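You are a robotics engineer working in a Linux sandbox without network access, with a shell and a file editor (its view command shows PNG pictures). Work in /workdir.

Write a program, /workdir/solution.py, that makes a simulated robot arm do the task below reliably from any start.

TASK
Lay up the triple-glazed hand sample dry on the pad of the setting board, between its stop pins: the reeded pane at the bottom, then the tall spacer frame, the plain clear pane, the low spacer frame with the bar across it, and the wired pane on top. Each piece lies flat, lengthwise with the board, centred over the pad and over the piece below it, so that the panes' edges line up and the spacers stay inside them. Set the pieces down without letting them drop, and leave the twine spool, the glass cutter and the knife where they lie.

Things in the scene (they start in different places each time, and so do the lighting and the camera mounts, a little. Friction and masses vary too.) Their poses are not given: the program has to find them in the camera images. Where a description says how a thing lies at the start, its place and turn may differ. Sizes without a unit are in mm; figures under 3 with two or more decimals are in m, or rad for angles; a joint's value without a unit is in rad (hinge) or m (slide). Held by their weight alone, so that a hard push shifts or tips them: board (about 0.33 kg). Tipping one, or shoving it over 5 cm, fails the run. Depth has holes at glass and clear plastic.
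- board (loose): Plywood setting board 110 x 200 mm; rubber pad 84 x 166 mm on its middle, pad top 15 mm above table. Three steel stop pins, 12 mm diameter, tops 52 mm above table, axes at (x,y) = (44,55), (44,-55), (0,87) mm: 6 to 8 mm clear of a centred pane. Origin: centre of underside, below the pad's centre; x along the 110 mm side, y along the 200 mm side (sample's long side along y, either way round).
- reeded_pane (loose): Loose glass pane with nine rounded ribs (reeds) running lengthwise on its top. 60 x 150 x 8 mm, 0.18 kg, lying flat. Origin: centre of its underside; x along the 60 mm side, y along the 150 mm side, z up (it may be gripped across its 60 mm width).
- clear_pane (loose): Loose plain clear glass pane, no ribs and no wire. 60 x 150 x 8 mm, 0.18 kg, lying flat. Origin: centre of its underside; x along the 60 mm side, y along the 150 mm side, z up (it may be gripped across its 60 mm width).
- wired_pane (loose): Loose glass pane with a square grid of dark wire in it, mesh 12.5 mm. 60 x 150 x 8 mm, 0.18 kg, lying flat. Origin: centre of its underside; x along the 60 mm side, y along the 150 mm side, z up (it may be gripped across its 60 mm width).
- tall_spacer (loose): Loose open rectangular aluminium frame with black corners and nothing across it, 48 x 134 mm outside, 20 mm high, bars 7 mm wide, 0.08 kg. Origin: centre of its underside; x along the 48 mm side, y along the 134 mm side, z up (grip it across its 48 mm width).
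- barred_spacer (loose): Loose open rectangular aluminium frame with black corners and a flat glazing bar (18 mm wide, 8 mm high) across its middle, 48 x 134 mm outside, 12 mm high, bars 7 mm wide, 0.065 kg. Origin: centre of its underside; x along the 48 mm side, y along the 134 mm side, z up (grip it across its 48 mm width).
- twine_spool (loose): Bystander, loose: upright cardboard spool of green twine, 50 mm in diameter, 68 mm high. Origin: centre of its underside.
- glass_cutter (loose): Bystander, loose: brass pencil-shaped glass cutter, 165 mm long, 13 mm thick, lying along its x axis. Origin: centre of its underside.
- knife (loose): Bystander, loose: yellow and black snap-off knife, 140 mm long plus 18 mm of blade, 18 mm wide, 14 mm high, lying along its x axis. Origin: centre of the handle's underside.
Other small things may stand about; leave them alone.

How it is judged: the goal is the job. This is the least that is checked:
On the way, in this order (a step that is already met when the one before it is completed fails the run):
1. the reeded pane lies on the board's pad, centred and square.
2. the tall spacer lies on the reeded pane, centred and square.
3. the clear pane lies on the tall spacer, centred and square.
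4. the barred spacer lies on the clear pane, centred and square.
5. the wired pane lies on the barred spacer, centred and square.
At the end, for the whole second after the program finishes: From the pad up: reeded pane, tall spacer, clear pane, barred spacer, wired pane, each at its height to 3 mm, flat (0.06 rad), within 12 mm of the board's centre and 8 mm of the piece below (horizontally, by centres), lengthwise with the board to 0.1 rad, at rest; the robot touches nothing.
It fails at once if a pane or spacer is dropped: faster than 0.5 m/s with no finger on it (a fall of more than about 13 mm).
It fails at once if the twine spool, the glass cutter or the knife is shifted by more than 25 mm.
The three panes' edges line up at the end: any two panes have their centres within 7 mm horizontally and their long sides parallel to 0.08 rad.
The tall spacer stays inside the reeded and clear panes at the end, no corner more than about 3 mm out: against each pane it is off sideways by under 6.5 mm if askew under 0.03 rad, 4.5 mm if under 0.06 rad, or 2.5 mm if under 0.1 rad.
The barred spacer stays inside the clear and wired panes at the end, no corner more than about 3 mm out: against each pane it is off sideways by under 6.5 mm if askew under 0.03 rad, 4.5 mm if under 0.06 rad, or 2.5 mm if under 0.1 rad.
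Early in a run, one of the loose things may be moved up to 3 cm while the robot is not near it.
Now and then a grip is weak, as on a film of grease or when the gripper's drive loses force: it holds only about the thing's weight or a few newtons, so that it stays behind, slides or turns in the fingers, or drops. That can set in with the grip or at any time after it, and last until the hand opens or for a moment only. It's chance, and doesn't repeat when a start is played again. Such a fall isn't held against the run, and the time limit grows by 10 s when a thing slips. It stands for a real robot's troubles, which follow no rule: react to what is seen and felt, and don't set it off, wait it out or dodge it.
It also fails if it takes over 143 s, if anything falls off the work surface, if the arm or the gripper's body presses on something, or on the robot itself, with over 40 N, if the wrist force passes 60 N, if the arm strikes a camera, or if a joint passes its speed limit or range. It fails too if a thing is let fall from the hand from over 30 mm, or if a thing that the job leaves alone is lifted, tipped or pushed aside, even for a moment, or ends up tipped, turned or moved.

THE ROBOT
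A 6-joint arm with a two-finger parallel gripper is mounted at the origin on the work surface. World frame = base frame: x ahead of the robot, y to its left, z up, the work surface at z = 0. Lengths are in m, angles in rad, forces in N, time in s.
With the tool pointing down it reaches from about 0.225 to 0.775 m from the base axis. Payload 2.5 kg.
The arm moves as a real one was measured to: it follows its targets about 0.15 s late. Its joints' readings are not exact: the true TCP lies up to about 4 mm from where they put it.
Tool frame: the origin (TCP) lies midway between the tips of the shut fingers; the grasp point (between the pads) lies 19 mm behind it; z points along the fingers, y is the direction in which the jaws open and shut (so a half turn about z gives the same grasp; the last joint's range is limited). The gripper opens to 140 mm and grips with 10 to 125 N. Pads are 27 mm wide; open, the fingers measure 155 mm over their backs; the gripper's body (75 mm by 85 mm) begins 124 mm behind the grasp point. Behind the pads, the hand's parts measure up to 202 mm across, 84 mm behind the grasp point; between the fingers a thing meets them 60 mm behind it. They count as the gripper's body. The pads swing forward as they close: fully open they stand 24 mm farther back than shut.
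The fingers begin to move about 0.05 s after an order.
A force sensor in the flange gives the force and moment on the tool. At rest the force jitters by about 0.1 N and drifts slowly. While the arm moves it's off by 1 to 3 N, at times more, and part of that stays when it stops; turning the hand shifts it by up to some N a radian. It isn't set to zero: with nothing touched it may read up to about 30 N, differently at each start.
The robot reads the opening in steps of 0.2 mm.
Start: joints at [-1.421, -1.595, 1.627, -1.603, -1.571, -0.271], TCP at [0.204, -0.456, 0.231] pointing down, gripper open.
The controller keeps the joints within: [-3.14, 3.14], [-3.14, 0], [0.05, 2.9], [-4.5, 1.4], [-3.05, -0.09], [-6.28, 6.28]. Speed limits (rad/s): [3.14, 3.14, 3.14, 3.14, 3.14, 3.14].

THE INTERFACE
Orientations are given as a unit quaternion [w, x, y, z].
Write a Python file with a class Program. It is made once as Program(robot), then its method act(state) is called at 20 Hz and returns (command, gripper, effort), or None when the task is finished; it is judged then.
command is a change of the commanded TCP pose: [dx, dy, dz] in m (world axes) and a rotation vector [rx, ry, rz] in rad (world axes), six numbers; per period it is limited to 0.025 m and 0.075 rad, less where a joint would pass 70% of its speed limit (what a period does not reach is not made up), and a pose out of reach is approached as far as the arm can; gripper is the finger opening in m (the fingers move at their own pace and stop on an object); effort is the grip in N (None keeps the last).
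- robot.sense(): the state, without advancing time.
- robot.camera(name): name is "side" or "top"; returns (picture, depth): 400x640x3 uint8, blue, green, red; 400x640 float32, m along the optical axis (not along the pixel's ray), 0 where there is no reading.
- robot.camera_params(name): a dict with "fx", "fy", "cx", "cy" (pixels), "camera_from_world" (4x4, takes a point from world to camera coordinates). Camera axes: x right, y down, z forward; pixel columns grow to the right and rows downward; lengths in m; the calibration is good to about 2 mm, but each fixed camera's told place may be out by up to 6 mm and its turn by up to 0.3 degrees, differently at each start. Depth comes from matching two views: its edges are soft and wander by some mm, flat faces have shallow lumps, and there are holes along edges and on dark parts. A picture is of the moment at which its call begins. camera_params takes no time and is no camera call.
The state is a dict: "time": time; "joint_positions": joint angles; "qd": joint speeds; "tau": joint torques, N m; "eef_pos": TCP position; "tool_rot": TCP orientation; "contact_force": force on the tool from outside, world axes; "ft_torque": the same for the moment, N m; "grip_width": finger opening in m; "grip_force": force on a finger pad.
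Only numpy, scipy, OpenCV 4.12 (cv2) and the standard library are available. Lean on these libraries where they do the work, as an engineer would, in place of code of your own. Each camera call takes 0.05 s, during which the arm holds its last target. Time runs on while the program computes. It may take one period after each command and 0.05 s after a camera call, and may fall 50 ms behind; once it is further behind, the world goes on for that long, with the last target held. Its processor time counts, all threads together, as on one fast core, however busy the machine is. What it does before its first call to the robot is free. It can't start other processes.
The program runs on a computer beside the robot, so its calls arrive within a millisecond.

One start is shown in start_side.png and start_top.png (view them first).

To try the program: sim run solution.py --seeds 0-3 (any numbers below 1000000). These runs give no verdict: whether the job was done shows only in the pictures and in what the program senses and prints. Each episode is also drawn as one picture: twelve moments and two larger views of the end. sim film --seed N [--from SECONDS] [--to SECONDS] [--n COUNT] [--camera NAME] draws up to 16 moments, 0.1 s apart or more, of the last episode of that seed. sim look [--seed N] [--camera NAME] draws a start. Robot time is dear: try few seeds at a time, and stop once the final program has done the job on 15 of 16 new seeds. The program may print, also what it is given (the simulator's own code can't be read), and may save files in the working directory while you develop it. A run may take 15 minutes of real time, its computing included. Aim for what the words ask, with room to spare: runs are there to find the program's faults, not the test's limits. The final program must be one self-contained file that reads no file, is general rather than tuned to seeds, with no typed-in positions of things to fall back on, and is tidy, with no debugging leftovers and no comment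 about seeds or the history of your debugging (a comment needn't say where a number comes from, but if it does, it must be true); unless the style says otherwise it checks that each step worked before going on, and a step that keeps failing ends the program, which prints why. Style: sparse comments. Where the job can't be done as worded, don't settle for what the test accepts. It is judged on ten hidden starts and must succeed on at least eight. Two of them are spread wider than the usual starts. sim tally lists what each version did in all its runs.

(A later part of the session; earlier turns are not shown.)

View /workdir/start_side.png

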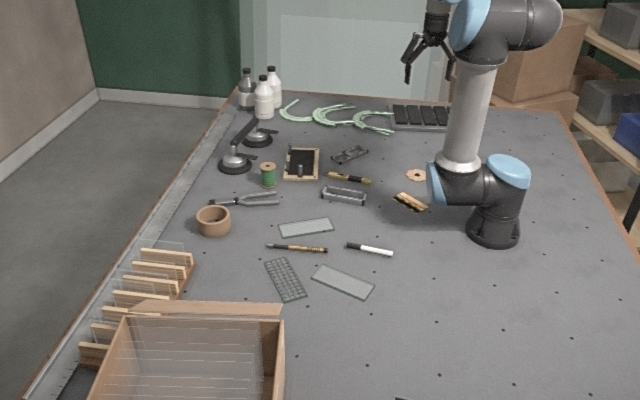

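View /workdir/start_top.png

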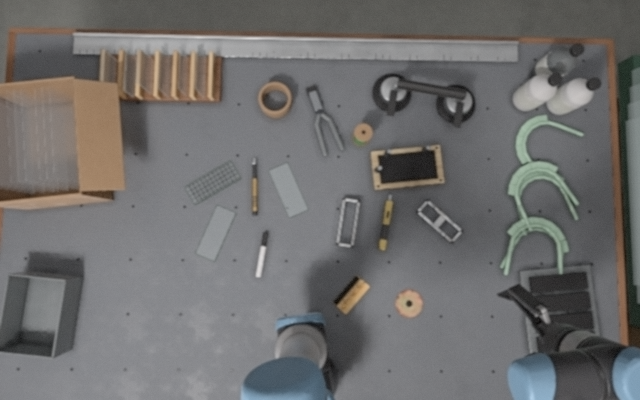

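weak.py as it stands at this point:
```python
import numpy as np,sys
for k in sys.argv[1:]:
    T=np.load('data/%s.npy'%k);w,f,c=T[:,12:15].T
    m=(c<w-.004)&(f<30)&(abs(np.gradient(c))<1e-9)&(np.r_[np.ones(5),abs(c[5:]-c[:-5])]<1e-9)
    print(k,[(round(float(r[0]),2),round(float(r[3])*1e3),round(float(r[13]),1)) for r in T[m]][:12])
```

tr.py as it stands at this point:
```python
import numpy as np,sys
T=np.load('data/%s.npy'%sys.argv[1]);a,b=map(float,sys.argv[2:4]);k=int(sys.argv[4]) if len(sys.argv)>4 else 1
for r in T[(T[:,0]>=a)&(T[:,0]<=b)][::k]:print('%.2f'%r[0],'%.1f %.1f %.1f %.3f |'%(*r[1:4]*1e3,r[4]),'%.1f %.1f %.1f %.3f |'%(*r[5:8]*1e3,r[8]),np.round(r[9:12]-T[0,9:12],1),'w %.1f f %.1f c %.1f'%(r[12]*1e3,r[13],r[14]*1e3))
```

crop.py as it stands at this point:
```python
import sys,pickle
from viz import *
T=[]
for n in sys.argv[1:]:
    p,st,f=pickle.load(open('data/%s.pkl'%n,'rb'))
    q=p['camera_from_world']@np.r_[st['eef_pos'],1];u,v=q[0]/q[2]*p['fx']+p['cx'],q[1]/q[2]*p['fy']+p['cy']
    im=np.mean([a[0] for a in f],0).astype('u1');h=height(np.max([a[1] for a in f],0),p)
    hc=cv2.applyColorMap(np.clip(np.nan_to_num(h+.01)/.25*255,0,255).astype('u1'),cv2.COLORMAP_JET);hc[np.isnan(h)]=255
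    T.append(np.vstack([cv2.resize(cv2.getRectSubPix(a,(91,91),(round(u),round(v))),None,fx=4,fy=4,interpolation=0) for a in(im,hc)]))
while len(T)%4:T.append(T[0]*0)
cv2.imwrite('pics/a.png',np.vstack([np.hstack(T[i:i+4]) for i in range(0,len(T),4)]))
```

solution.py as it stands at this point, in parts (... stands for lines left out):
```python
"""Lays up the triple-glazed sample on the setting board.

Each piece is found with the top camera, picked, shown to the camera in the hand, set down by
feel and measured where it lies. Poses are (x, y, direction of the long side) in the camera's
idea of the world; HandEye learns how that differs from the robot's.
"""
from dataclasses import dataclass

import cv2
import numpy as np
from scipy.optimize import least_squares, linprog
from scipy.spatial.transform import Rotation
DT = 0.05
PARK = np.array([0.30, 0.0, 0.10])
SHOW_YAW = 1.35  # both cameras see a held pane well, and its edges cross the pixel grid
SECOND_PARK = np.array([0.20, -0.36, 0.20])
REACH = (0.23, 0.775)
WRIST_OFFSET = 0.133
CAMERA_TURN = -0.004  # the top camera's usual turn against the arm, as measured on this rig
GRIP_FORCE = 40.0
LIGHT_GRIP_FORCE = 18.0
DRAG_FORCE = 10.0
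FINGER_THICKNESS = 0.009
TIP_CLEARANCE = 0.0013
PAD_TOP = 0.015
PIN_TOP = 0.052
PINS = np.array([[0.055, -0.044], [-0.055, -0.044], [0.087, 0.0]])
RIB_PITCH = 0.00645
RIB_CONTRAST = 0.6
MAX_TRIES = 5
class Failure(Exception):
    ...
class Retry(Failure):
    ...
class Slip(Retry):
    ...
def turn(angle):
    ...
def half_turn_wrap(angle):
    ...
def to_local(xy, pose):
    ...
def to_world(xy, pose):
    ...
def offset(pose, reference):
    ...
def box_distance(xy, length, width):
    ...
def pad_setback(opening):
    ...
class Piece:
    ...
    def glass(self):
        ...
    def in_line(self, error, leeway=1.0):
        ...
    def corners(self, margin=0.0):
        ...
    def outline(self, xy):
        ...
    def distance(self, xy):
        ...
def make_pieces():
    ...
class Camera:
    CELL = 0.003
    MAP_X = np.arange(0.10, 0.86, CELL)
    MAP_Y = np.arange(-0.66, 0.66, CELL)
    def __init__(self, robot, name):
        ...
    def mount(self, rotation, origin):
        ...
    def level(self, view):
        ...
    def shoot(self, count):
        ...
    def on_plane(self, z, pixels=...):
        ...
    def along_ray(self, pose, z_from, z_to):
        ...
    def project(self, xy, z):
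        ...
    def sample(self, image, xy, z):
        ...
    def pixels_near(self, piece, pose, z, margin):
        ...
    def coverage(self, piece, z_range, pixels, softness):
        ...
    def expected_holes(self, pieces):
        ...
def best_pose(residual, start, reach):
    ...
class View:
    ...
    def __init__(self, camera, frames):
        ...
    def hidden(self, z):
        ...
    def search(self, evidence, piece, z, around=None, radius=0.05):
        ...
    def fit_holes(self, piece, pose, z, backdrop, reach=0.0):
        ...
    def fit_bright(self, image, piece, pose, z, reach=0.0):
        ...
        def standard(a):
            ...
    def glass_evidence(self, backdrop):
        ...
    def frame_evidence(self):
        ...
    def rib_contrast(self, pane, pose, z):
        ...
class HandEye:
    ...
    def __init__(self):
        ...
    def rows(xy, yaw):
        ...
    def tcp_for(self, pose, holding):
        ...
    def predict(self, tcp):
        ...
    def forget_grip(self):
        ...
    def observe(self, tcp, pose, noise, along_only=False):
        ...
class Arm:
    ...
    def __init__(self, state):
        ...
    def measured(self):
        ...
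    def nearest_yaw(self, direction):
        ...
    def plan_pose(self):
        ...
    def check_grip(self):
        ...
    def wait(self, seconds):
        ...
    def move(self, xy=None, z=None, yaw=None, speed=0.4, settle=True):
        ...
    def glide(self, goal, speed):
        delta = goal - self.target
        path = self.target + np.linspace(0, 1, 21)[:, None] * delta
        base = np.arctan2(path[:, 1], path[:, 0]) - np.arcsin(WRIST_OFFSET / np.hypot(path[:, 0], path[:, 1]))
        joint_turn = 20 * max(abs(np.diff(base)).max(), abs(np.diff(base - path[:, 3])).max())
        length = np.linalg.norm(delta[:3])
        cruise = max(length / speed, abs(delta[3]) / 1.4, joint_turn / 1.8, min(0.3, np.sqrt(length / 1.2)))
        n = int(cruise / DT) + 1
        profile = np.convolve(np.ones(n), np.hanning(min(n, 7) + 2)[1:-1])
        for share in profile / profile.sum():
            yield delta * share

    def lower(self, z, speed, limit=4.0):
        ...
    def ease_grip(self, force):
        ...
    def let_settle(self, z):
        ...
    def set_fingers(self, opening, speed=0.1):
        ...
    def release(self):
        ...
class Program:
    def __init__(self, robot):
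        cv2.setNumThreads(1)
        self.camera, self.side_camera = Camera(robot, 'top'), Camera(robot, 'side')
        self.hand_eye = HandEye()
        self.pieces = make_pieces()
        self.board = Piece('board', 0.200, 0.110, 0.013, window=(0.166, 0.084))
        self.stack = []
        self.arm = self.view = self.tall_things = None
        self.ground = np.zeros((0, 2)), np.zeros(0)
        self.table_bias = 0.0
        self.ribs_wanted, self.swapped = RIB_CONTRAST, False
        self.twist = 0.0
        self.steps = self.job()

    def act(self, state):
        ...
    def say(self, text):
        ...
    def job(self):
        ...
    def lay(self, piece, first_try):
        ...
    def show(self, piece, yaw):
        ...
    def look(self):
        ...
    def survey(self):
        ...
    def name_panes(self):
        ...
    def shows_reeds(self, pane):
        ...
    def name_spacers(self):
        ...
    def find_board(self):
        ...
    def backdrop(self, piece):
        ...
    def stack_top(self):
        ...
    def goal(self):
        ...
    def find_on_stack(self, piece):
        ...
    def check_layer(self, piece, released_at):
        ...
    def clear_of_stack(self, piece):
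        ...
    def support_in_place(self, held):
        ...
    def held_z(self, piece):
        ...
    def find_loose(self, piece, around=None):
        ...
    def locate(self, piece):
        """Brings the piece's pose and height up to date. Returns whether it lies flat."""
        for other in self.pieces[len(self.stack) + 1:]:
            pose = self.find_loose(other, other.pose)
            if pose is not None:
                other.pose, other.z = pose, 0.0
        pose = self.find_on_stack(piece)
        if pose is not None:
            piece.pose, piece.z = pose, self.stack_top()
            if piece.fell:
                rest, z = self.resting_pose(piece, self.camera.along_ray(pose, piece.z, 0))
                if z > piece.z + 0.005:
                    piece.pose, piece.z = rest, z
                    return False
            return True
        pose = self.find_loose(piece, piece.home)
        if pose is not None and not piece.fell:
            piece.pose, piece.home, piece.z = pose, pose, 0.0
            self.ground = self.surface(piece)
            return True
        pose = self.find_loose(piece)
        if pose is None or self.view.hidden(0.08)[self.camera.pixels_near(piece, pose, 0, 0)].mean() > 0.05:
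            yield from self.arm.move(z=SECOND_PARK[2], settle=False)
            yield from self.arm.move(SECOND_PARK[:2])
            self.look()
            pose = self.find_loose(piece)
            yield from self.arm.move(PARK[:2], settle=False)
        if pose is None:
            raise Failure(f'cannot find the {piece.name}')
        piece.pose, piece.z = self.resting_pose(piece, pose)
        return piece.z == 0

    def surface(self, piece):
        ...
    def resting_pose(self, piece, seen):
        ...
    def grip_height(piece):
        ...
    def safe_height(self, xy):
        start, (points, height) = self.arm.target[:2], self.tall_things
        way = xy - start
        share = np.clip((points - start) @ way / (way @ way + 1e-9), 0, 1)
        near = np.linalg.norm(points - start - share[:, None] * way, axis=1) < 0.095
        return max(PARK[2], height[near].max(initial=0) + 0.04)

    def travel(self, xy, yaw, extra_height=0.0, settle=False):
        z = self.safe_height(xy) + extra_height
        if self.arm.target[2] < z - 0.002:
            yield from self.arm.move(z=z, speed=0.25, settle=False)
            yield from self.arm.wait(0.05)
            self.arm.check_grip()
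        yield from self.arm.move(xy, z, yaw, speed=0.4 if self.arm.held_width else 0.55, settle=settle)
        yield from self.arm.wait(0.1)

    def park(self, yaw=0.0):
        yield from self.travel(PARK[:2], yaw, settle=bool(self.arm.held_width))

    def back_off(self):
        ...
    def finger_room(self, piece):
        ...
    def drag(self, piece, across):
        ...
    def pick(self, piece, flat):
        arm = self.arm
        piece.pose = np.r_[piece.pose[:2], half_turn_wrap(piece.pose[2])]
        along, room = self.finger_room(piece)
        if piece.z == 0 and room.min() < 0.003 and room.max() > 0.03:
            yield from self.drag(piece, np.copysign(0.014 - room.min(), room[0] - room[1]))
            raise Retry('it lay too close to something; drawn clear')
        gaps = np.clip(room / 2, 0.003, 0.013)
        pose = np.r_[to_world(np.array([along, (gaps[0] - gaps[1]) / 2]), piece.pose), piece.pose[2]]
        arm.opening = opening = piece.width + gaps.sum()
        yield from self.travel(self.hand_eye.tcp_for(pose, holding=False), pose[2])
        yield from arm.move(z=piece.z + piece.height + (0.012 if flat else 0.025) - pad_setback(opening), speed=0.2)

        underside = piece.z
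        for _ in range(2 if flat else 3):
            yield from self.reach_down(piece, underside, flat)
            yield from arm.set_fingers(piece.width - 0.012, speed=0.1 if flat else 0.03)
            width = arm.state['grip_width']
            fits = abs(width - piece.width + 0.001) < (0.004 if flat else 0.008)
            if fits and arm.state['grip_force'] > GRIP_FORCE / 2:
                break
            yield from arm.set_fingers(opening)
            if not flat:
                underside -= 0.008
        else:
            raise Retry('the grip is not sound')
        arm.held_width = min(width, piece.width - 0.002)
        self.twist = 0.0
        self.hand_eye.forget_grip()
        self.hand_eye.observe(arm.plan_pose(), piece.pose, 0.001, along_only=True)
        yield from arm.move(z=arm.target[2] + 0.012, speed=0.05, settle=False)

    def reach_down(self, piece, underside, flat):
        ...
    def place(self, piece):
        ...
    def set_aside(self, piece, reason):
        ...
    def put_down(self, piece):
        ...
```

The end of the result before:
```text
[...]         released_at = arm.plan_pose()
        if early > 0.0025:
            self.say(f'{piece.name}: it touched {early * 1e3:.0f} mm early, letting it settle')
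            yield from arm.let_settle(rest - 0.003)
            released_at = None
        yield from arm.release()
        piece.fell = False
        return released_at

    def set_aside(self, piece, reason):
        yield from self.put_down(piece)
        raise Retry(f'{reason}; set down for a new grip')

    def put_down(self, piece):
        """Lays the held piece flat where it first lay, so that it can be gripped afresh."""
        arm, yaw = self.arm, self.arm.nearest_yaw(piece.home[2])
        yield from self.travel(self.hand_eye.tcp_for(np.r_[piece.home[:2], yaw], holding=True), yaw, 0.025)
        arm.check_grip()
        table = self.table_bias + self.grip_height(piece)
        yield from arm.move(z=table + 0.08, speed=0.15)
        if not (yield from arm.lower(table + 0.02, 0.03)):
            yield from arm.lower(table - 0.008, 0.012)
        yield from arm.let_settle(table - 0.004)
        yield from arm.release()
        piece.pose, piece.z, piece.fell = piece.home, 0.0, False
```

```bash
cd /workdir; python3 weak.py 011899 023237 004377 | cut -c1-200; grep -v "search\|board" data/011899.log | awk '$1>4 && $1<25' | head -12; python3 tr.py 001387 21.5 37.9 5 | cut -d'[' -f1
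```

```text
011899 [(1.6, 228, 0.0)]
023237 [(1.43, 228, 0.0), (49.53, 101, 19.6), (49.58, 101, 12.0)]
004377 [(1.43, 228, 0.0), (31.95, 100, 12.8), (32.0, 100, 8.1), (32.05, 100, 7.3), (80.32, 62, 29.9), (80.37, 62, 29.7)]
   9.3 OBS (-0.3 -0.1 0.000) True state [-0.  -0.  -0.   4.  -4.  -0.   0.   0.  -0.3]
  12.5 SHOT 5 top
  12.5   holes reeded pane z=0.101 (299.6 0.8 0.300)->(280.8 -5.6 0.303) 0.97
  12.5 OBS (-19.9 -0.5 0.003) False state [-0.  -0.  -0.   4.  -4.  -0.   0.   0.  -0.3]
  21.2 == reeded pane: it has moved in the fingers; set down for a new grip
  23.4 SHOT 6 top
  23.4   holes reeded pane z=0.015 (430.4 10.5 1.460)->(451.1 26.4 1.424) -33.14
  23.4   bright tall spacer z=0.000 (619.0 -288.0 -0.436)->(620.4 -290.7 -0.479) 0.90
  23.4   holes clear pane z=0.000 (370.0 279.0 -1.484)->(368.7 279.7 -1.501) 0.99
  23.4   bright barred spacer z=0.000 (607.0 63.0 -0.611)->(607.9 60.8 -0.645) 0.92
  23.4   holes wired pane z=0.000 (370.0 -450.0 -0.175)->(370.1 -450.3 -0.203) 0.77
  23.4   holes reeded pane z=0.015 (430.4 10.5 1.460)->(451.1 26.4 1.424) -33.14
21.53 321.3 -47.4 100.6 -0.195 | 301.4 -3.4 100.0 -0.014 | 
21.78 301.9 -3.6 100.2 -0.015 | 300.8 -0.6 100.0 -0.001 | 
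22.34 310.7 -7.7 100.3 -0.019 | 363.3 -46.7 100.0 -0.110 | 
22.59 388.9 -64.9 102.1 -0.158 | 468.7 -124.6 100.0 -0.294 | 
22.84 488.6 -138.7 102.0 -0.340 | 574.2 -202.4 100.0 -0.478 | 
23.09 589.0 -213.0 101.7 -0.521 | 654.4 -261.6 100.0 -0.618 | 
23.34 642.8 -253.3 99.7 -0.617 | 658.6 -264.7 99.7 -0.625 | 
23.59 647.4 -256.4 95.6 -0.625 | 658.6 -264.7 72.6 -0.625 | 
23.84 647.6 -256.6 60.9 -0.625 | 658.6 -264.7 32.1 -0.625 | 
24.09 647.2 -256.3 30.2 -0.625 | 658.6 -264.7 26.8 -0.625 | 
24.34 647.4 -256.4 26.9 -0.625 | 658.6 -264.7 26.8 -0.625 | 
24.59 647.4 -256.4 26.8 -0.625 | 658.6 -264.7 26.8 -0.625 | 
24.84 647.6 -256.5 26.8 -0.625 | 654.8 -261.9 26.8 -0.625 | 
25.09 656.8 -263.4 26.9 -0.625 | 658.6 -264.7 26.8 -0.625 | 
25.34 658.6 -264.7 26.7 -0.625 | 658.6 -264.7 24.4 -0.625 | 
25.59 658.6 -264.7 23.5 -0.625 | 658.6 -264.7 20.4 -0.625 | 
25.84 658.6 -264.7 19.5 -0.625 | 658.6 -264.7 16.4 -0.625 | 
26.09 658.6 -264.7 15.5 -0.625 | 658.6 -264.7 12.4 -0.625 | 
26.34 658.6 -264.8 11.5 -0.625 | 658.6 -264.7 8.4 -0.625 | 
26.59 658.6 -264.7 7.5 -0.625 | 658.6 -264.7 4.4 -0.625 | 
26.84 658.7 -264.7 3.5 -0.625 | 658.6 -264.7 2.1 -0.625 | 
27.09 658.6 -264.7 1.6 -0.625 | 658.6 -264.7 -0.1 -0.625 | 
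27.34 658.6 -264.7 -0.6 -0.625 | 658.6 -264.7 -2.4 -0.625 | 
27.59 658.6 -264.7 -2.9 -0.625 | 658.6 -264.7 -4.6 -0.625 | 
27.84 658.7 -264.8 -4.9 -0.625 | 658.6 -264.7 -4.9 -0.625 | 
28.09 658.6 -264.7 -4.8 -0.625 | 658.6 -264.7 -4.4 -0.625 | 
28.34 658.6 -264.7 -2.0 -0.625 | 658.6 -264.7 1.1 -0.625 | 
28.59 658.6 -264.7 1.0 -0.625 | 658.6 -264.7 1.1 -0.625 | 
28.84 658.9 -264.8 1.6 -0.625 | 658.6 -264.7 1.1 -0.625 | 
29.09 658.8 -264.8 1.5 -0.625 | 658.6 -264.7 1.3 -0.625 | 
29.34 658.5 -264.6 3.0 -0.625 | 658.6 -264.7 10.5 -0.625 | 
29.59 658.7 -264.7 11.6 -0.625 | 658.6 -264.7 15.6 -0.625 | 
29.84 658.3 -264.5 24.7 -0.625 | 658.6 -264.7 62.8 -0.625 | 
30.09 659.0 -264.9 75.9 -0.625 | 658.6 -264.7 99.5 -0.625 | 
30.34 658.6 -264.9 98.8 -0.626 | 649.8 -269.7 100.0 -0.665 | 
30.59 633.5 -279.0 99.8 -0.741 | 581.6 -308.2 100.0 -0.975 | 
30.84 562.6 -319.8 100.2 -1.062 | 504.6 -351.6 100.0 -1.324 | 
31.09 488.9 -361.3 100.1 -1.396 | 459.0 -377.4 100.0 -1.531 | 
31.34 460.1 -376.9 100.0 -1.526 | 458.5 -377.7 99.0 -1.534 | 
31.59 458.6 -377.7 94.9 -1.534 | 458.5 -377.7 78.9 -1.534 | 
31.84 458.5 -377.6 73.2 -1.534 | 458.5 -377.7 63.3 -1.534 | 
32.09 458.4 -377.6 63.6 -1.534 | 458.5 -377.7 62.4 -1.534 | 
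32.34 458.4 -377.6 61.4 -1.534 | 458.5 -377.7 58.9 -1.534 | 
32.59 458.4 -377.6 58.0 -1.534 | 458.5 -377.7 55.4 -1.534 | 
32.84 458.4 -377.6 54.5 -1.534 | 458.5 -377.7 51.9 -1.534 | 
33.09 458.4 -377.6 51.0 -1.534 | 458.5 -377.7 49.1 -1.534 | 
33.34 458.5 -377.7 48.1 -1.534 | 458.5 -377.7 43.1 -1.534 | 
33.59 458.5 -377.6 41.2 -1.534 | 458.5 -377.7 35.6 -1.534 | 
33.84 458.4 -377.6 34.3 -1.534 | 458.5 -377.7 33.1 -1.534 | 
34.09 458.4 -377.6 32.4 -1.534 | 458.5 -377.7 30.9 -1.534 | 
34.34 458.4 -377.6 30.3 -1.534 | 458.5 -377.7 28.6 -1.534 | 
34.59 458.5 -377.6 28.0 -1.534 | 458.5 -377.7 26.4 -1.534 | 
34.84 458.4 -377.6 25.7 -1.534 | 458.5 -377.7 24.1 -1.534 | 
35.09 458.7 -377.9 24.4 -1.534 | 458.5 -377.7 24.4 -1.534 | 
35.34 458.5 -377.7 24.5 -1.534 | 458.5 -377.7 24.4 -1.534 | 
35.59 458.5 -377.7 24.5 -1.534 | 458.5 -377.7 24.4 -1.534 | 
35.84 458.4 -377.5 26.5 -1.534 | 458.5 -377.7 46.4 -1.534 | 
36.09 458.5 -377.8 60.2 -1.534 | 458.5 -377.7 93.8 -1.534 | 
36.34 458.8 -378.0 95.9 -1.534 | 458.2 -377.0 100.0 -1.531 | 
36.59 454.9 -369.2 99.8 -1.498 | 436.9 -326.2 100.0 -1.325 | 
36.84 427.9 -303.9 100.6 -1.234 | 400.8 -240.3 100.0 -0.976 | 
37.09 392.5 -218.8 100.9 -0.890 | 364.8 -154.5 100.0 -0.627 | 
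37.34 356.7 -132.7 100.8 -0.542 | 328.8 -68.7 100.0 -0.279 | 
37.59 321.3 -47.8 100.6 -0.198 | 301.4 -3.4 100.0 -0.014 | 
37.84 301.9 -3.6 100.3 -0.016 | 300.2 0.2 100.0 -0.002 |
```

```bash
cd /workdir; python3 - <<'E'
s=open('solution.py').read()
def rep(a,b):
    global s
    assert s.count(a)==1,a
    s=s.replace(a,b)
rep("        yield from self.arm.move(xy, z, yaw, speed=0.4 if self.arm.held_width else 0.55, settle=settle)\n        yield from self.arm.wait(0.1)\n","        yield from self.arm.move(xy, z, yaw)\n")
rep("extra_height=0.0, settle=False):","extra_height=0.0):")
rep("self.travel(PARK[:2], yaw, settle=bool(self.arm.held_width))","self.travel(PARK[:2], yaw)")
rep("            yield from self.arm.move(PARK[:2], settle=False)\n","            yield from self.arm.move(PARK[:2])\n")
rep("""        base = np.arctan2""","""        # Slow enough for the base and wrist joints, or the controller would cut the steps short.
        base = np.arctan2""")
rep("""        self.arm = self.view = self.tall_things = None
        self.ground = np.zeros((0, 2)), np.zeros(0)
        self.table_bias = 0.0
""","""        self.arm = self.view = self.tall_things = None
        self.ground = np.zeros((0, 2)), np.zeros(0)  # what a falling piece could land on
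        self.table_bias = 0.0  # the table's height by the arm's reading
""")
rep("        self.twist = 0.0\n        self.steps","        self.twist = 0.0  # the held piece's turn in the fingers\n        self.steps")
rep("""Each piece is found with the top camera, picked, shown to the camera in the hand, set down by
feel and measured where it lies. Poses are (x, y, direction of the long side) in the camera's
idea of the world; HandEye learns how that differs from the robot's.""","""Each piece is found with the top camera, picked, set down by feel and measured where it lies;
panes are also measured in the hand. Poses are (x, y, direction of the long side) in the camera's
idea of the world; HandEye learns how that differs from the robot's.""")
open('solution.py','w').write(s)
E
rm -f data/0*_*.pkl; sim run solution.py --seeds 200-207 | grep -v "drawn,\|printed"
```

```text
seed 200: ran (89.11 s, 1.06 s of it while the program computed)
  peaks (forces smoothed over 0.04 s; joint_speed as a share of its limit): {'wrist_N': 25.16, 'joint_speed': 0.53}
      22.2 s  reeded pane in place: +0.4 mm along, +1.1 mm across, +0.002 rad
      41.2 s  tall spacer in place: -0.2 mm along, +0.2 mm across, -0.016 rad
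      59.2 s  clear pane in place: +0.5 mm along, +0.1 mm across, -0.001 rad
      72.4 s  barred spacer in place: +1.1 mm along, -0.1 mm across, -0.011 rad
      83.9 s  wired pane: it touched 5 mm early, letting it settle
      87.7 s  wired pane in place: -0.6 mm along, -0.3 mm across, -0.001 rad
      87.7 s  the sample is laid up
seed 201: ran (84.03 s, 0.97 s of it while the program computed)
  peaks (forces smoothed over 0.04 s; joint_speed as a share of its limit): {'wrist_N': 22.34, 'joint_speed': 0.51}
      22.2 s  reeded pane in place: +0.0 mm along, -0.6 mm across, +0.004 rad
      39.1 s  tall spacer in place: -0.1 mm along, -0.1 mm across, +0.005 rad
      54.7 s  clear pane in place: -1.6 mm along, -0.1 mm across, +0.011 rad
      67.6 s  barred spacer in place: +1.8 mm along, -0.1 mm across, +0.005 rad
      82.6 s  wired pane in place: +0.8 mm along, -0.6 mm across, +0.009 rad
      82.6 s  the sample is laid up
seed 202: ran (85.23 s, 1.43 s of it while the program computed)
  peaks (forces smoothed over 0.04 s; joint_speed as a share of its limit): {'wrist_N': 21.54, 'joint_speed': 0.53}
      21.9 s  reeded pane in place: -0.8 mm along, +1.3 mm across, +0.001 rad
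      38.5 s  tall spacer in place: -0.2 mm along, +0.0 mm across, +0.002 rad
      54.0 s  clear pane in place: -0.7 mm along, +0.2 mm across, +0.005 rad
      68.9 s  barred spacer in place: -2.1 mm along, -0.1 mm across, -0.014 rad
      83.8 s  wired pane in place: +0.3 mm along, -0.4 mm across, +0.012 rad
      83.8 s  the sample is laid up
seed 203: ran (85.63 s, 1.52 s of it while the program computed)
  peaks (forces smoothed over 0.04 s; joint_speed as a share of its limit): {'wrist_N': 15.95, 'joint_speed': 0.55}
      22.0 s  reeded pane in place: +2.3 mm along, -0.8 mm across, -0.002 rad
      37.6 s  tall spacer in place: +3.0 mm along, -0.2 mm across, +0.009 rad
      55.7 s  clear pane in place: +0.5 mm along, -0.4 mm across, -0.001 rad
      69.4 s  barred spacer in place: +1.8 mm along, -0.3 mm across, -0.013 rad
      84.2 s  wired pane in place: -0.7 mm along, -0.5 mm across, +0.005 rad
      84.2 s  the sample is laid up
seed 204: ran (93.89 s, 1.59 s of it while the program computed)
  peaks (forces smoothed over 0.04 s; joint_speed as a share of its limit): {'wrist_N': 15.75, 'joint_speed': 0.54}
       8.5 s  reeded pane: the fingertips did not find the table beside it
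      31.6 s  reeded pane in place: -0.0 mm along, -0.2 mm across, +0.002 rad
      48.7 s  tall spacer in place: +1.5 mm along, -0.1 mm across, -0.016 rad
      64.2 s  clear pane in place: -0.1 mm along, -0.1 mm across, +0.002 rad
      78.0 s  barred spacer in place: -1.3 mm along, -0.2 mm across, -0.001 rad
      92.4 s  wired pane in place: -0.3 mm along, -0.6 mm across, +0.004 rad
      92.4 s  the sample is laid up
seed 205: ran (85.29 s, 1.29 s of it while the program computed)
  peaks (forces smoothed over 0.04 s; joint_speed as a share of its limit): {'wrist_N': 23.33, 'joint_speed': 0.54}
      22.8 s  reeded pane in place: +0.4 mm along, +0.2 mm across, +0.001 rad
      38.4 s  tall spacer in place: +0.8 mm along, +0.0 mm across, +0.006 rad
      54.8 s  clear pane in place: -0.4 mm along, +0.0 mm across, -0.001 rad
      68.3 s  barred spacer in place: +0.6 mm along, +0.0 mm across, -0.016 rad
      83.8 s  wired pane in place: -0.6 mm along, -0.3 mm across, +0.002 rad
      83.8 s  the sample is laid up
seed 206: ran (83.58 s, 1.18 s of it while the program computed)
  peaks (forces smoothed over 0.04 s; joint_speed as a share of its limit): {'wrist_N': 18.39, 'joint_speed': 0.52}
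      22.3 s  reeded pane in place: +0.5 mm along, -0.4 mm across, +0.002 rad
      38.2 s  tall spacer in place: +0.3 mm along, -0.1 mm across, +0.003 rad
      53.6 s  clear pane in place: +0.2 mm along, -0.1 mm across, +0.004 rad
      67.8 s  barred spacer in place: +1.5 mm along, -0.1 mm across, +0.005 rad
      82.1 s  wired pane in place: -0.9 mm along, -0.5 mm across, +0.002 rad
      82.1 s  the sample is laid up
seed 207: ran (84.53 s, 1.38 s of it while the program computed)
  peaks (forces smoothed over 0.04 s; joint_speed as a share of its limit): {'wrist_N': 14.92, 'joint_speed': 0.54}
      22.0 s  reeded pane in place: -0.3 mm along, +1.2 mm across, +0.001 rad
      37.8 s  tall spacer in place: +0.6 mm along, +0.0 mm across, -0.014 rad
      53.9 s  clear pane in place: -0.2 mm along, -0.2 mm across, +0.005 rad
      67.0 s  barred spacer in place: +0.3 mm along, -0.2 mm across, -0.017 rad
      83.1 s  wired pane in place: +0.8 mm along, -0.4 mm across, +0.004 rad
      83.1 s  the sample is laid up
8 run
```

```bash
cd /workdir; sim film --seed 204 --from 0 --to 12 --n 16 --camera top; sim run solution.py --seeds 208-215 | grep -v "drawn,\|printed"; sim tally | tail -8
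```

```text
picture: /workdir/pics/part_2_204.png
seed 208: ran (89.22 s, 1.07 s of it while the program computed)
  peaks (forces smoothed over 0.04 s; joint_speed as a share of its limit): {'wrist_N': 14.68, 'joint_speed': 0.51}
      24.9 s  reeded pane in place: -1.4 mm along, +0.5 mm across, +0.000 rad
      41.1 s  tall spacer in place: +2.5 mm along, +0.4 mm across, +0.014 rad
      57.9 s  clear pane in place: -1.2 mm along, -0.0 mm across, +0.009 rad
      72.9 s  barred spacer in place: +0.8 mm along, -0.3 mm across, +0.004 rad
      87.8 s  wired pane in place: -0.2 mm along, -0.4 mm across, +0.001 rad
      87.8 s  the sample is laid up
seed 209: ran (86.16 s, 1.31 s of it while the program computed)
  peaks (forces smoothed over 0.04 s; joint_speed as a share of its limit): {'wrist_N': 16.58, 'joint_speed': 0.52}
      23.1 s  reeded pane in place: -1.2 mm along, +0.7 mm across, +0.003 rad
      38.8 s  tall spacer in place: +0.1 mm along, -0.0 mm across, +0.012 rad
      54.7 s  clear pane in place: -0.1 mm along, +0.0 mm across, -0.000 rad
      69.1 s  barred spacer in place: -0.0 mm along, -0.1 mm across, +0.003 rad
      84.7 s  wired pane in place: +0.4 mm along, -0.4 mm across, +0.001 rad
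      84.7 s  the sample is laid up
seed 210: ran (82.33 s, 1.33 s of it while the program computed)
  peaks (forces smoothed over 0.04 s; joint_speed as a share of its limit): {'wrist_N': 22.7, 'joint_speed': 0.53}
      21.5 s  reeded pane in place: -0.3 mm along, +0.8 mm across, +0.006 rad
      37.3 s  tall spacer in place: +1.2 mm along, +0.2 mm across, +0.006 rad
      52.5 s  clear pane in place: +0.5 mm along, +0.1 mm across, +0.007 rad
      66.0 s  barred spacer in place: -0.1 mm along, -0.1 mm across, -0.017 rad
      80.9 s  wired pane in place: +0.7 mm along, -0.2 mm across, +0.003 rad
      80.9 s  the sample is laid up
seed 211: ran (95.97 s, 1.67 s of it while the program computed)
  peaks (forces smoothed over 0.04 s; joint_speed as a share of its limit): {'wrist_N': 17.72, 'joint_speed': 0.53}
      21.2 s  reeded pane in place: +0.7 mm along, +0.4 mm across, -0.001 rad
      29.0 s  tall spacer: it slipped out of the fingers
      48.7 s  tall spacer in place: +3.1 mm along, -0.5 mm across, -0.025 rad
      64.1 s  clear pane in place: +0.1 mm along, +0.1 mm across, +0.008 rad
      79.2 s  barred spacer in place: +2.6 mm along, +0.2 mm across, +0.017 rad
      94.5 s  wired pane in place: -0.4 mm along, -0.2 mm across, +0.009 rad
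      94.5 s  the sample is laid up
seed 212: ran (86.38 s, 1.52 s of it while the program computed)
  peaks (forces smoothed over 0.04 s; joint_speed as a share of its limit): {'wrist_N': 19.68, 'joint_speed': 0.5}
      23.4 s  reeded pane in place: -1.8 mm along, +0.9 mm across, +0.001 rad
      40.3 s  tall spacer in place: -0.8 mm along, +0.1 mm across, -0.016 rad
      56.7 s  clear pane in place: +0.1 mm along, +0.1 mm across, +0.004 rad
      70.4 s  barred spacer in place: -0.3 mm along, -0.1 mm across, -0.009 rad
      84.9 s  wired pane in place: -0.2 mm along, -0.3 mm across, -0.011 rad
      84.9 s  the sample is laid up
seed 213: ran (85.76 s, 1.36 s of it while the program computed)
  peaks (forces smoothed over 0.04 s; joint_speed as a share of its limit): {'wrist_N': 22.27, 'joint_speed': 0.54}
      22.3 s  reeded pane in place: -0.4 mm along, +1.7 mm across, +0.001 rad
      37.9 s  tall spacer in place: -1.6 mm along, +0.1 mm across, -0.010 rad
      53.6 s  clear pane in place: +0.4 mm along, -0.0 mm across, -0.001 rad
      64.8 s  barred spacer: it touched 4 mm early, letting it settle
      68.6 s  barred spacer in place: -3.0 mm along, -0.0 mm across, -0.013 rad
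      84.3 s  wired pane in place: +0.5 mm along, -0.4 mm across, +0.006 rad
      84.3 s  the sample is laid up
seed 214: ran (87.66 s, 1.46 s of it while the program computed)
  peaks (forces smoothed over 0.04 s; joint_speed as a share of its limit): {'wrist_N': 15.38, 'joint_speed': 0.47}
      21.9 s  reeded pane in place: -0.9 mm along, +0.2 mm across, +0.003 rad
      41.1 s  tall spacer in place: +1.6 mm along, -0.0 mm across, -0.021 rad
      57.5 s  clear pane in place: +0.1 mm along, -0.0 mm across, +0.005 rad
      70.7 s  barred spacer in place: +1.8 mm along, -0.1 mm across, +0.003 rad
      86.2 s  wired pane in place: -1.0 mm along, -0.5 mm across, +0.003 rad
      86.2 s  the sample is laid up
seed 215: ran (103.27 s, 1.72 s of it while the program computed)
  peaks (forces smoothed over 0.04 s; joint_speed as a share of its limit): {'wrist_N': 21.43, 'joint_speed': 0.53}
      20.9 s  reeded pane: it has moved in the fingers; set down for a new grip
      42.0 s  reeded pane in place: -0.5 mm along, +0.2 mm across, +0.002 rad
      57.3 s  tall spacer in place: +0.1 mm along, -0.0 mm across, +0.001 rad
      73.0 s  clear pane in place: +0.3 mm along, -0.1 mm across, +0.007 rad
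      83.2 s  barred spacer: it touched 7 mm early, letting it settle
      87.2 s  barred spacer in place: +0.9 mm along, -0.3 mm across, -0.018 rad
     101.8 s  wired pane in place: -0.3 mm along, -0.5 mm across, +0.008 rad
     101.8 s  the sample is laid up
8 run
version 10, devi.py: 1 runs, on seeds 15; peak wrist force 16 N, highest fall 0 mm, largest shift of a thing to be left alone 0 mm
version 11, devi.py: 1 runs, on seeds 16; peak wrist force 15 N, highest fall 42 mm, largest shift of a thing to be left alone 6 mm
version 12, devi.py: 1 runs, on seeds 17; peak wrist force 16 N, highest fall 68 mm, largest shift of a thing to be left alone 0 mm
version 13, devi.py: 1 runs, on seeds 17; peak wrist force 16 N, highest fall 58 mm, largest shift of a thing to be left alone 0 mm
version 14, devi.py: 1 runs, on seeds 16; peak wrist force 15 N, highest fall 42 mm, largest shift of a thing to be left alone 3 mm
version 15, devi.py: 1 runs, on seeds 16; peak wrist force 21 N, highest fall 35 mm, largest shift of a thing to be left alone 5 mm
version 16, dev.py: 6 runs, on seeds 100-105; peak wrist force 26 N, highest fall 0 mm, largest shift of a thing to be left alone 0 mm
version 17, solution.py as it stands: 16 runs, on seeds 200-215; peak wrist force 25 N, highest fall 0 mm, largest shift of a thing to be left alone 0 mm
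```

View /workdir/pics/part_2_204.png

```bash
cd /workdir; python3 - <<'E'
import cv2,glob,numpy as np
T=[]
for s in range(200,216):
    im=cv2.imread(glob.glob('pics/film_*_%d.png'%s)[0]);T.append(im[675+40:675+340,120:520])
cv2.imwrite('pics/a.png',np.vstack([np.hstack(T[i:i+4]) for i in range(0,16,4)]))
E
sim tally | head -10; python3 -m pyflakes solution.py 2>&1 | head; sed -n 1,50p solution.py; wc -l solution.py
```

View /workdir/pics/a.png

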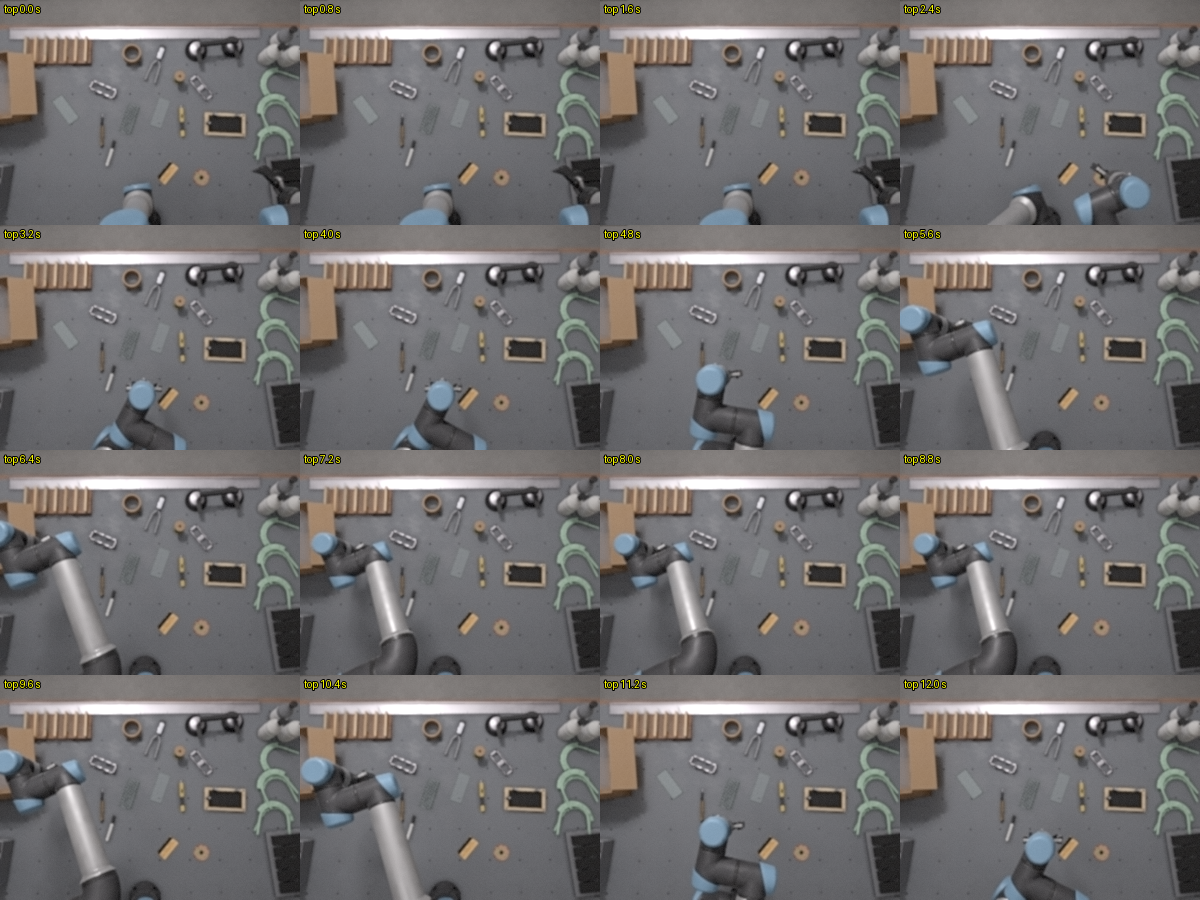

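```text
versions 1-5: 14 runs
version 6, devi.py: 1 runs, on seeds 8; peak wrist force 17 N, highest fall 102 mm, largest shift of a thing to be left alone 0 mm
version 7, devi.py: 1 runs, on seeds 9; peak wrist force 31 N, highest fall 64 mm, largest shift of a thing to be left alone 0 mm
version 8, devi.py: 1 runs, on seeds 10; peak wrist force 20 N, highest fall 34 mm, largest shift of a thing to be left alone 0 mm
version 9, dev.py: 6 runs, on seeds 9-14; peak wrist force 23 N, highest fall 0 mm, largest shift of a thing to be left alone 0 mm
version 10, devi.py: 1 runs, on seeds 15; peak wrist force 16 N, highest fall 0 mm, largest shift of a thing to be left alone 0 mm
version 11, devi.py: 1 runs, on seeds 16; peak wrist force 15 N, highest fall 42 mm, largest shift of a thing to be left alone 6 mm
version 12, devi.py: 1 runs, on seeds 17; peak wrist force 16 N, highest fall 68 mm, largest shift of a thing to be left alone 0 mm
version 13, devi.py: 1 runs, on seeds 17; peak wrist force 16 N, highest fall 58 mm, largest shift of a thing to be left alone 0 mm
version 14, devi.py: 1 runs, on seeds 16; peak wrist force 15 N, highest fall 42 mm, largest shift of a thing to be left alone 3 mm
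"""Lays up the triple-glazed sample on the setting board.

Each piece is found with the top camera, picked, set down by feel and measured where it lies;
panes are also measured in the hand. Poses are (x, y, direction of the long side) in the camera's
idea of the world; HandEye learns how that differs from the robot's.
"""
from dataclasses import dataclass

import cv2
import numpy as np
from scipy.optimize import least_squares, linprog
from scipy.spatial.transform import Rotation

DT = 0.05
PARK = np.array([0.30, 0.0, 0.10])
SHOW_YAW = 1.35  # both cameras see a held pane well, and its edges cross the pixel grid
SECOND_PARK = np.array([0.20, -0.36, 0.20])
REACH = (0.23, 0.775)
WRIST_OFFSET = 0.133
CAMERA_TURN = -0.004  # the top camera's usual turn against the arm, as measured on this rig
GRIP_FORCE = 40.0
LIGHT_GRIP_FORCE = 18.0
DRAG_FORCE = 10.0
FINGER_THICKNESS = 0.009
TIP_CLEARANCE = 0.0013
PAD_TOP = 0.015
PIN_TOP = 0.052
PINS = np.array([[0.055, -0.044], [-0.055, -0.044], [0.087, 0.0]])
RIB_PITCH = 0.00645
RIB_CONTRAST = 0.6
MAX_TRIES = 5


class Failure(Exception):
    """The job cannot go on."""


class Retry(Failure):
    """This attempt went wrong: look again and start it over."""


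class Slip(Retry):
    """The piece has left the fingers."""


# ---------------------------------------------------------------- geometry

def turn(angle):
    c, s = np.cos(angle), np.sin(angle)
    return np.array([[c, -s], [s, c]])
937 solution.py
```

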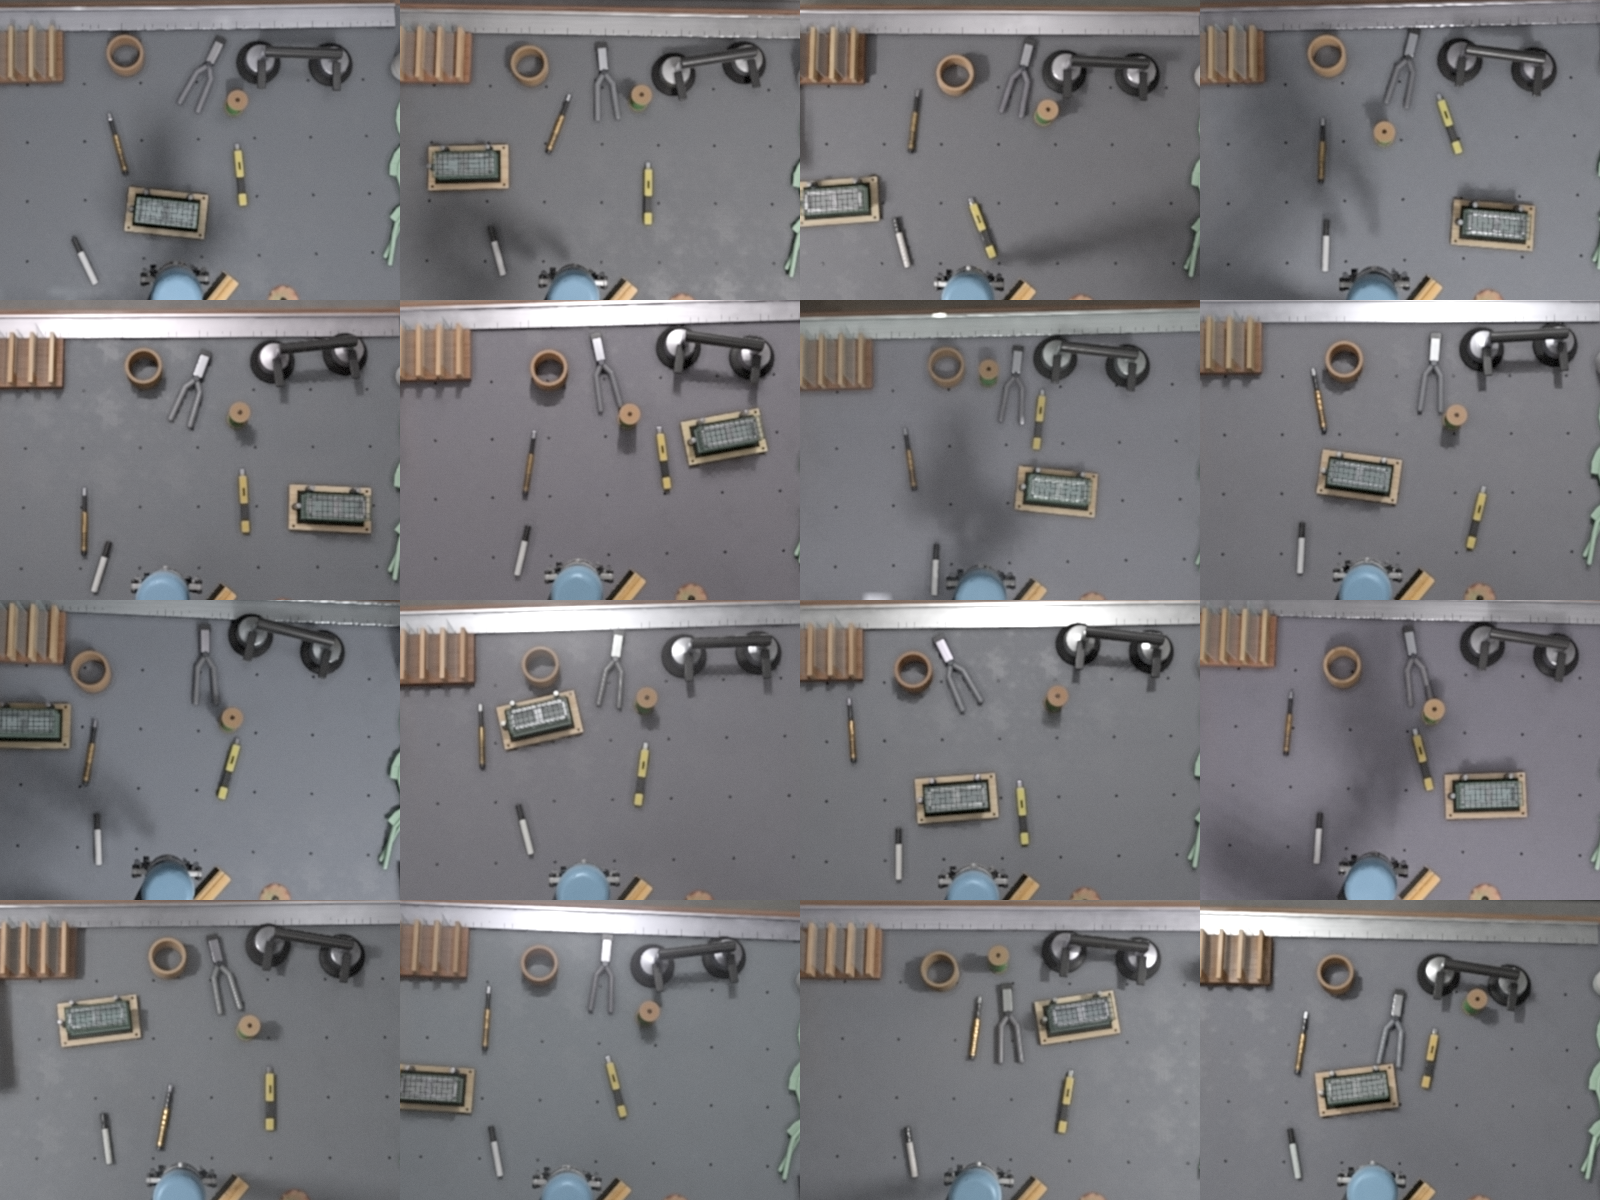

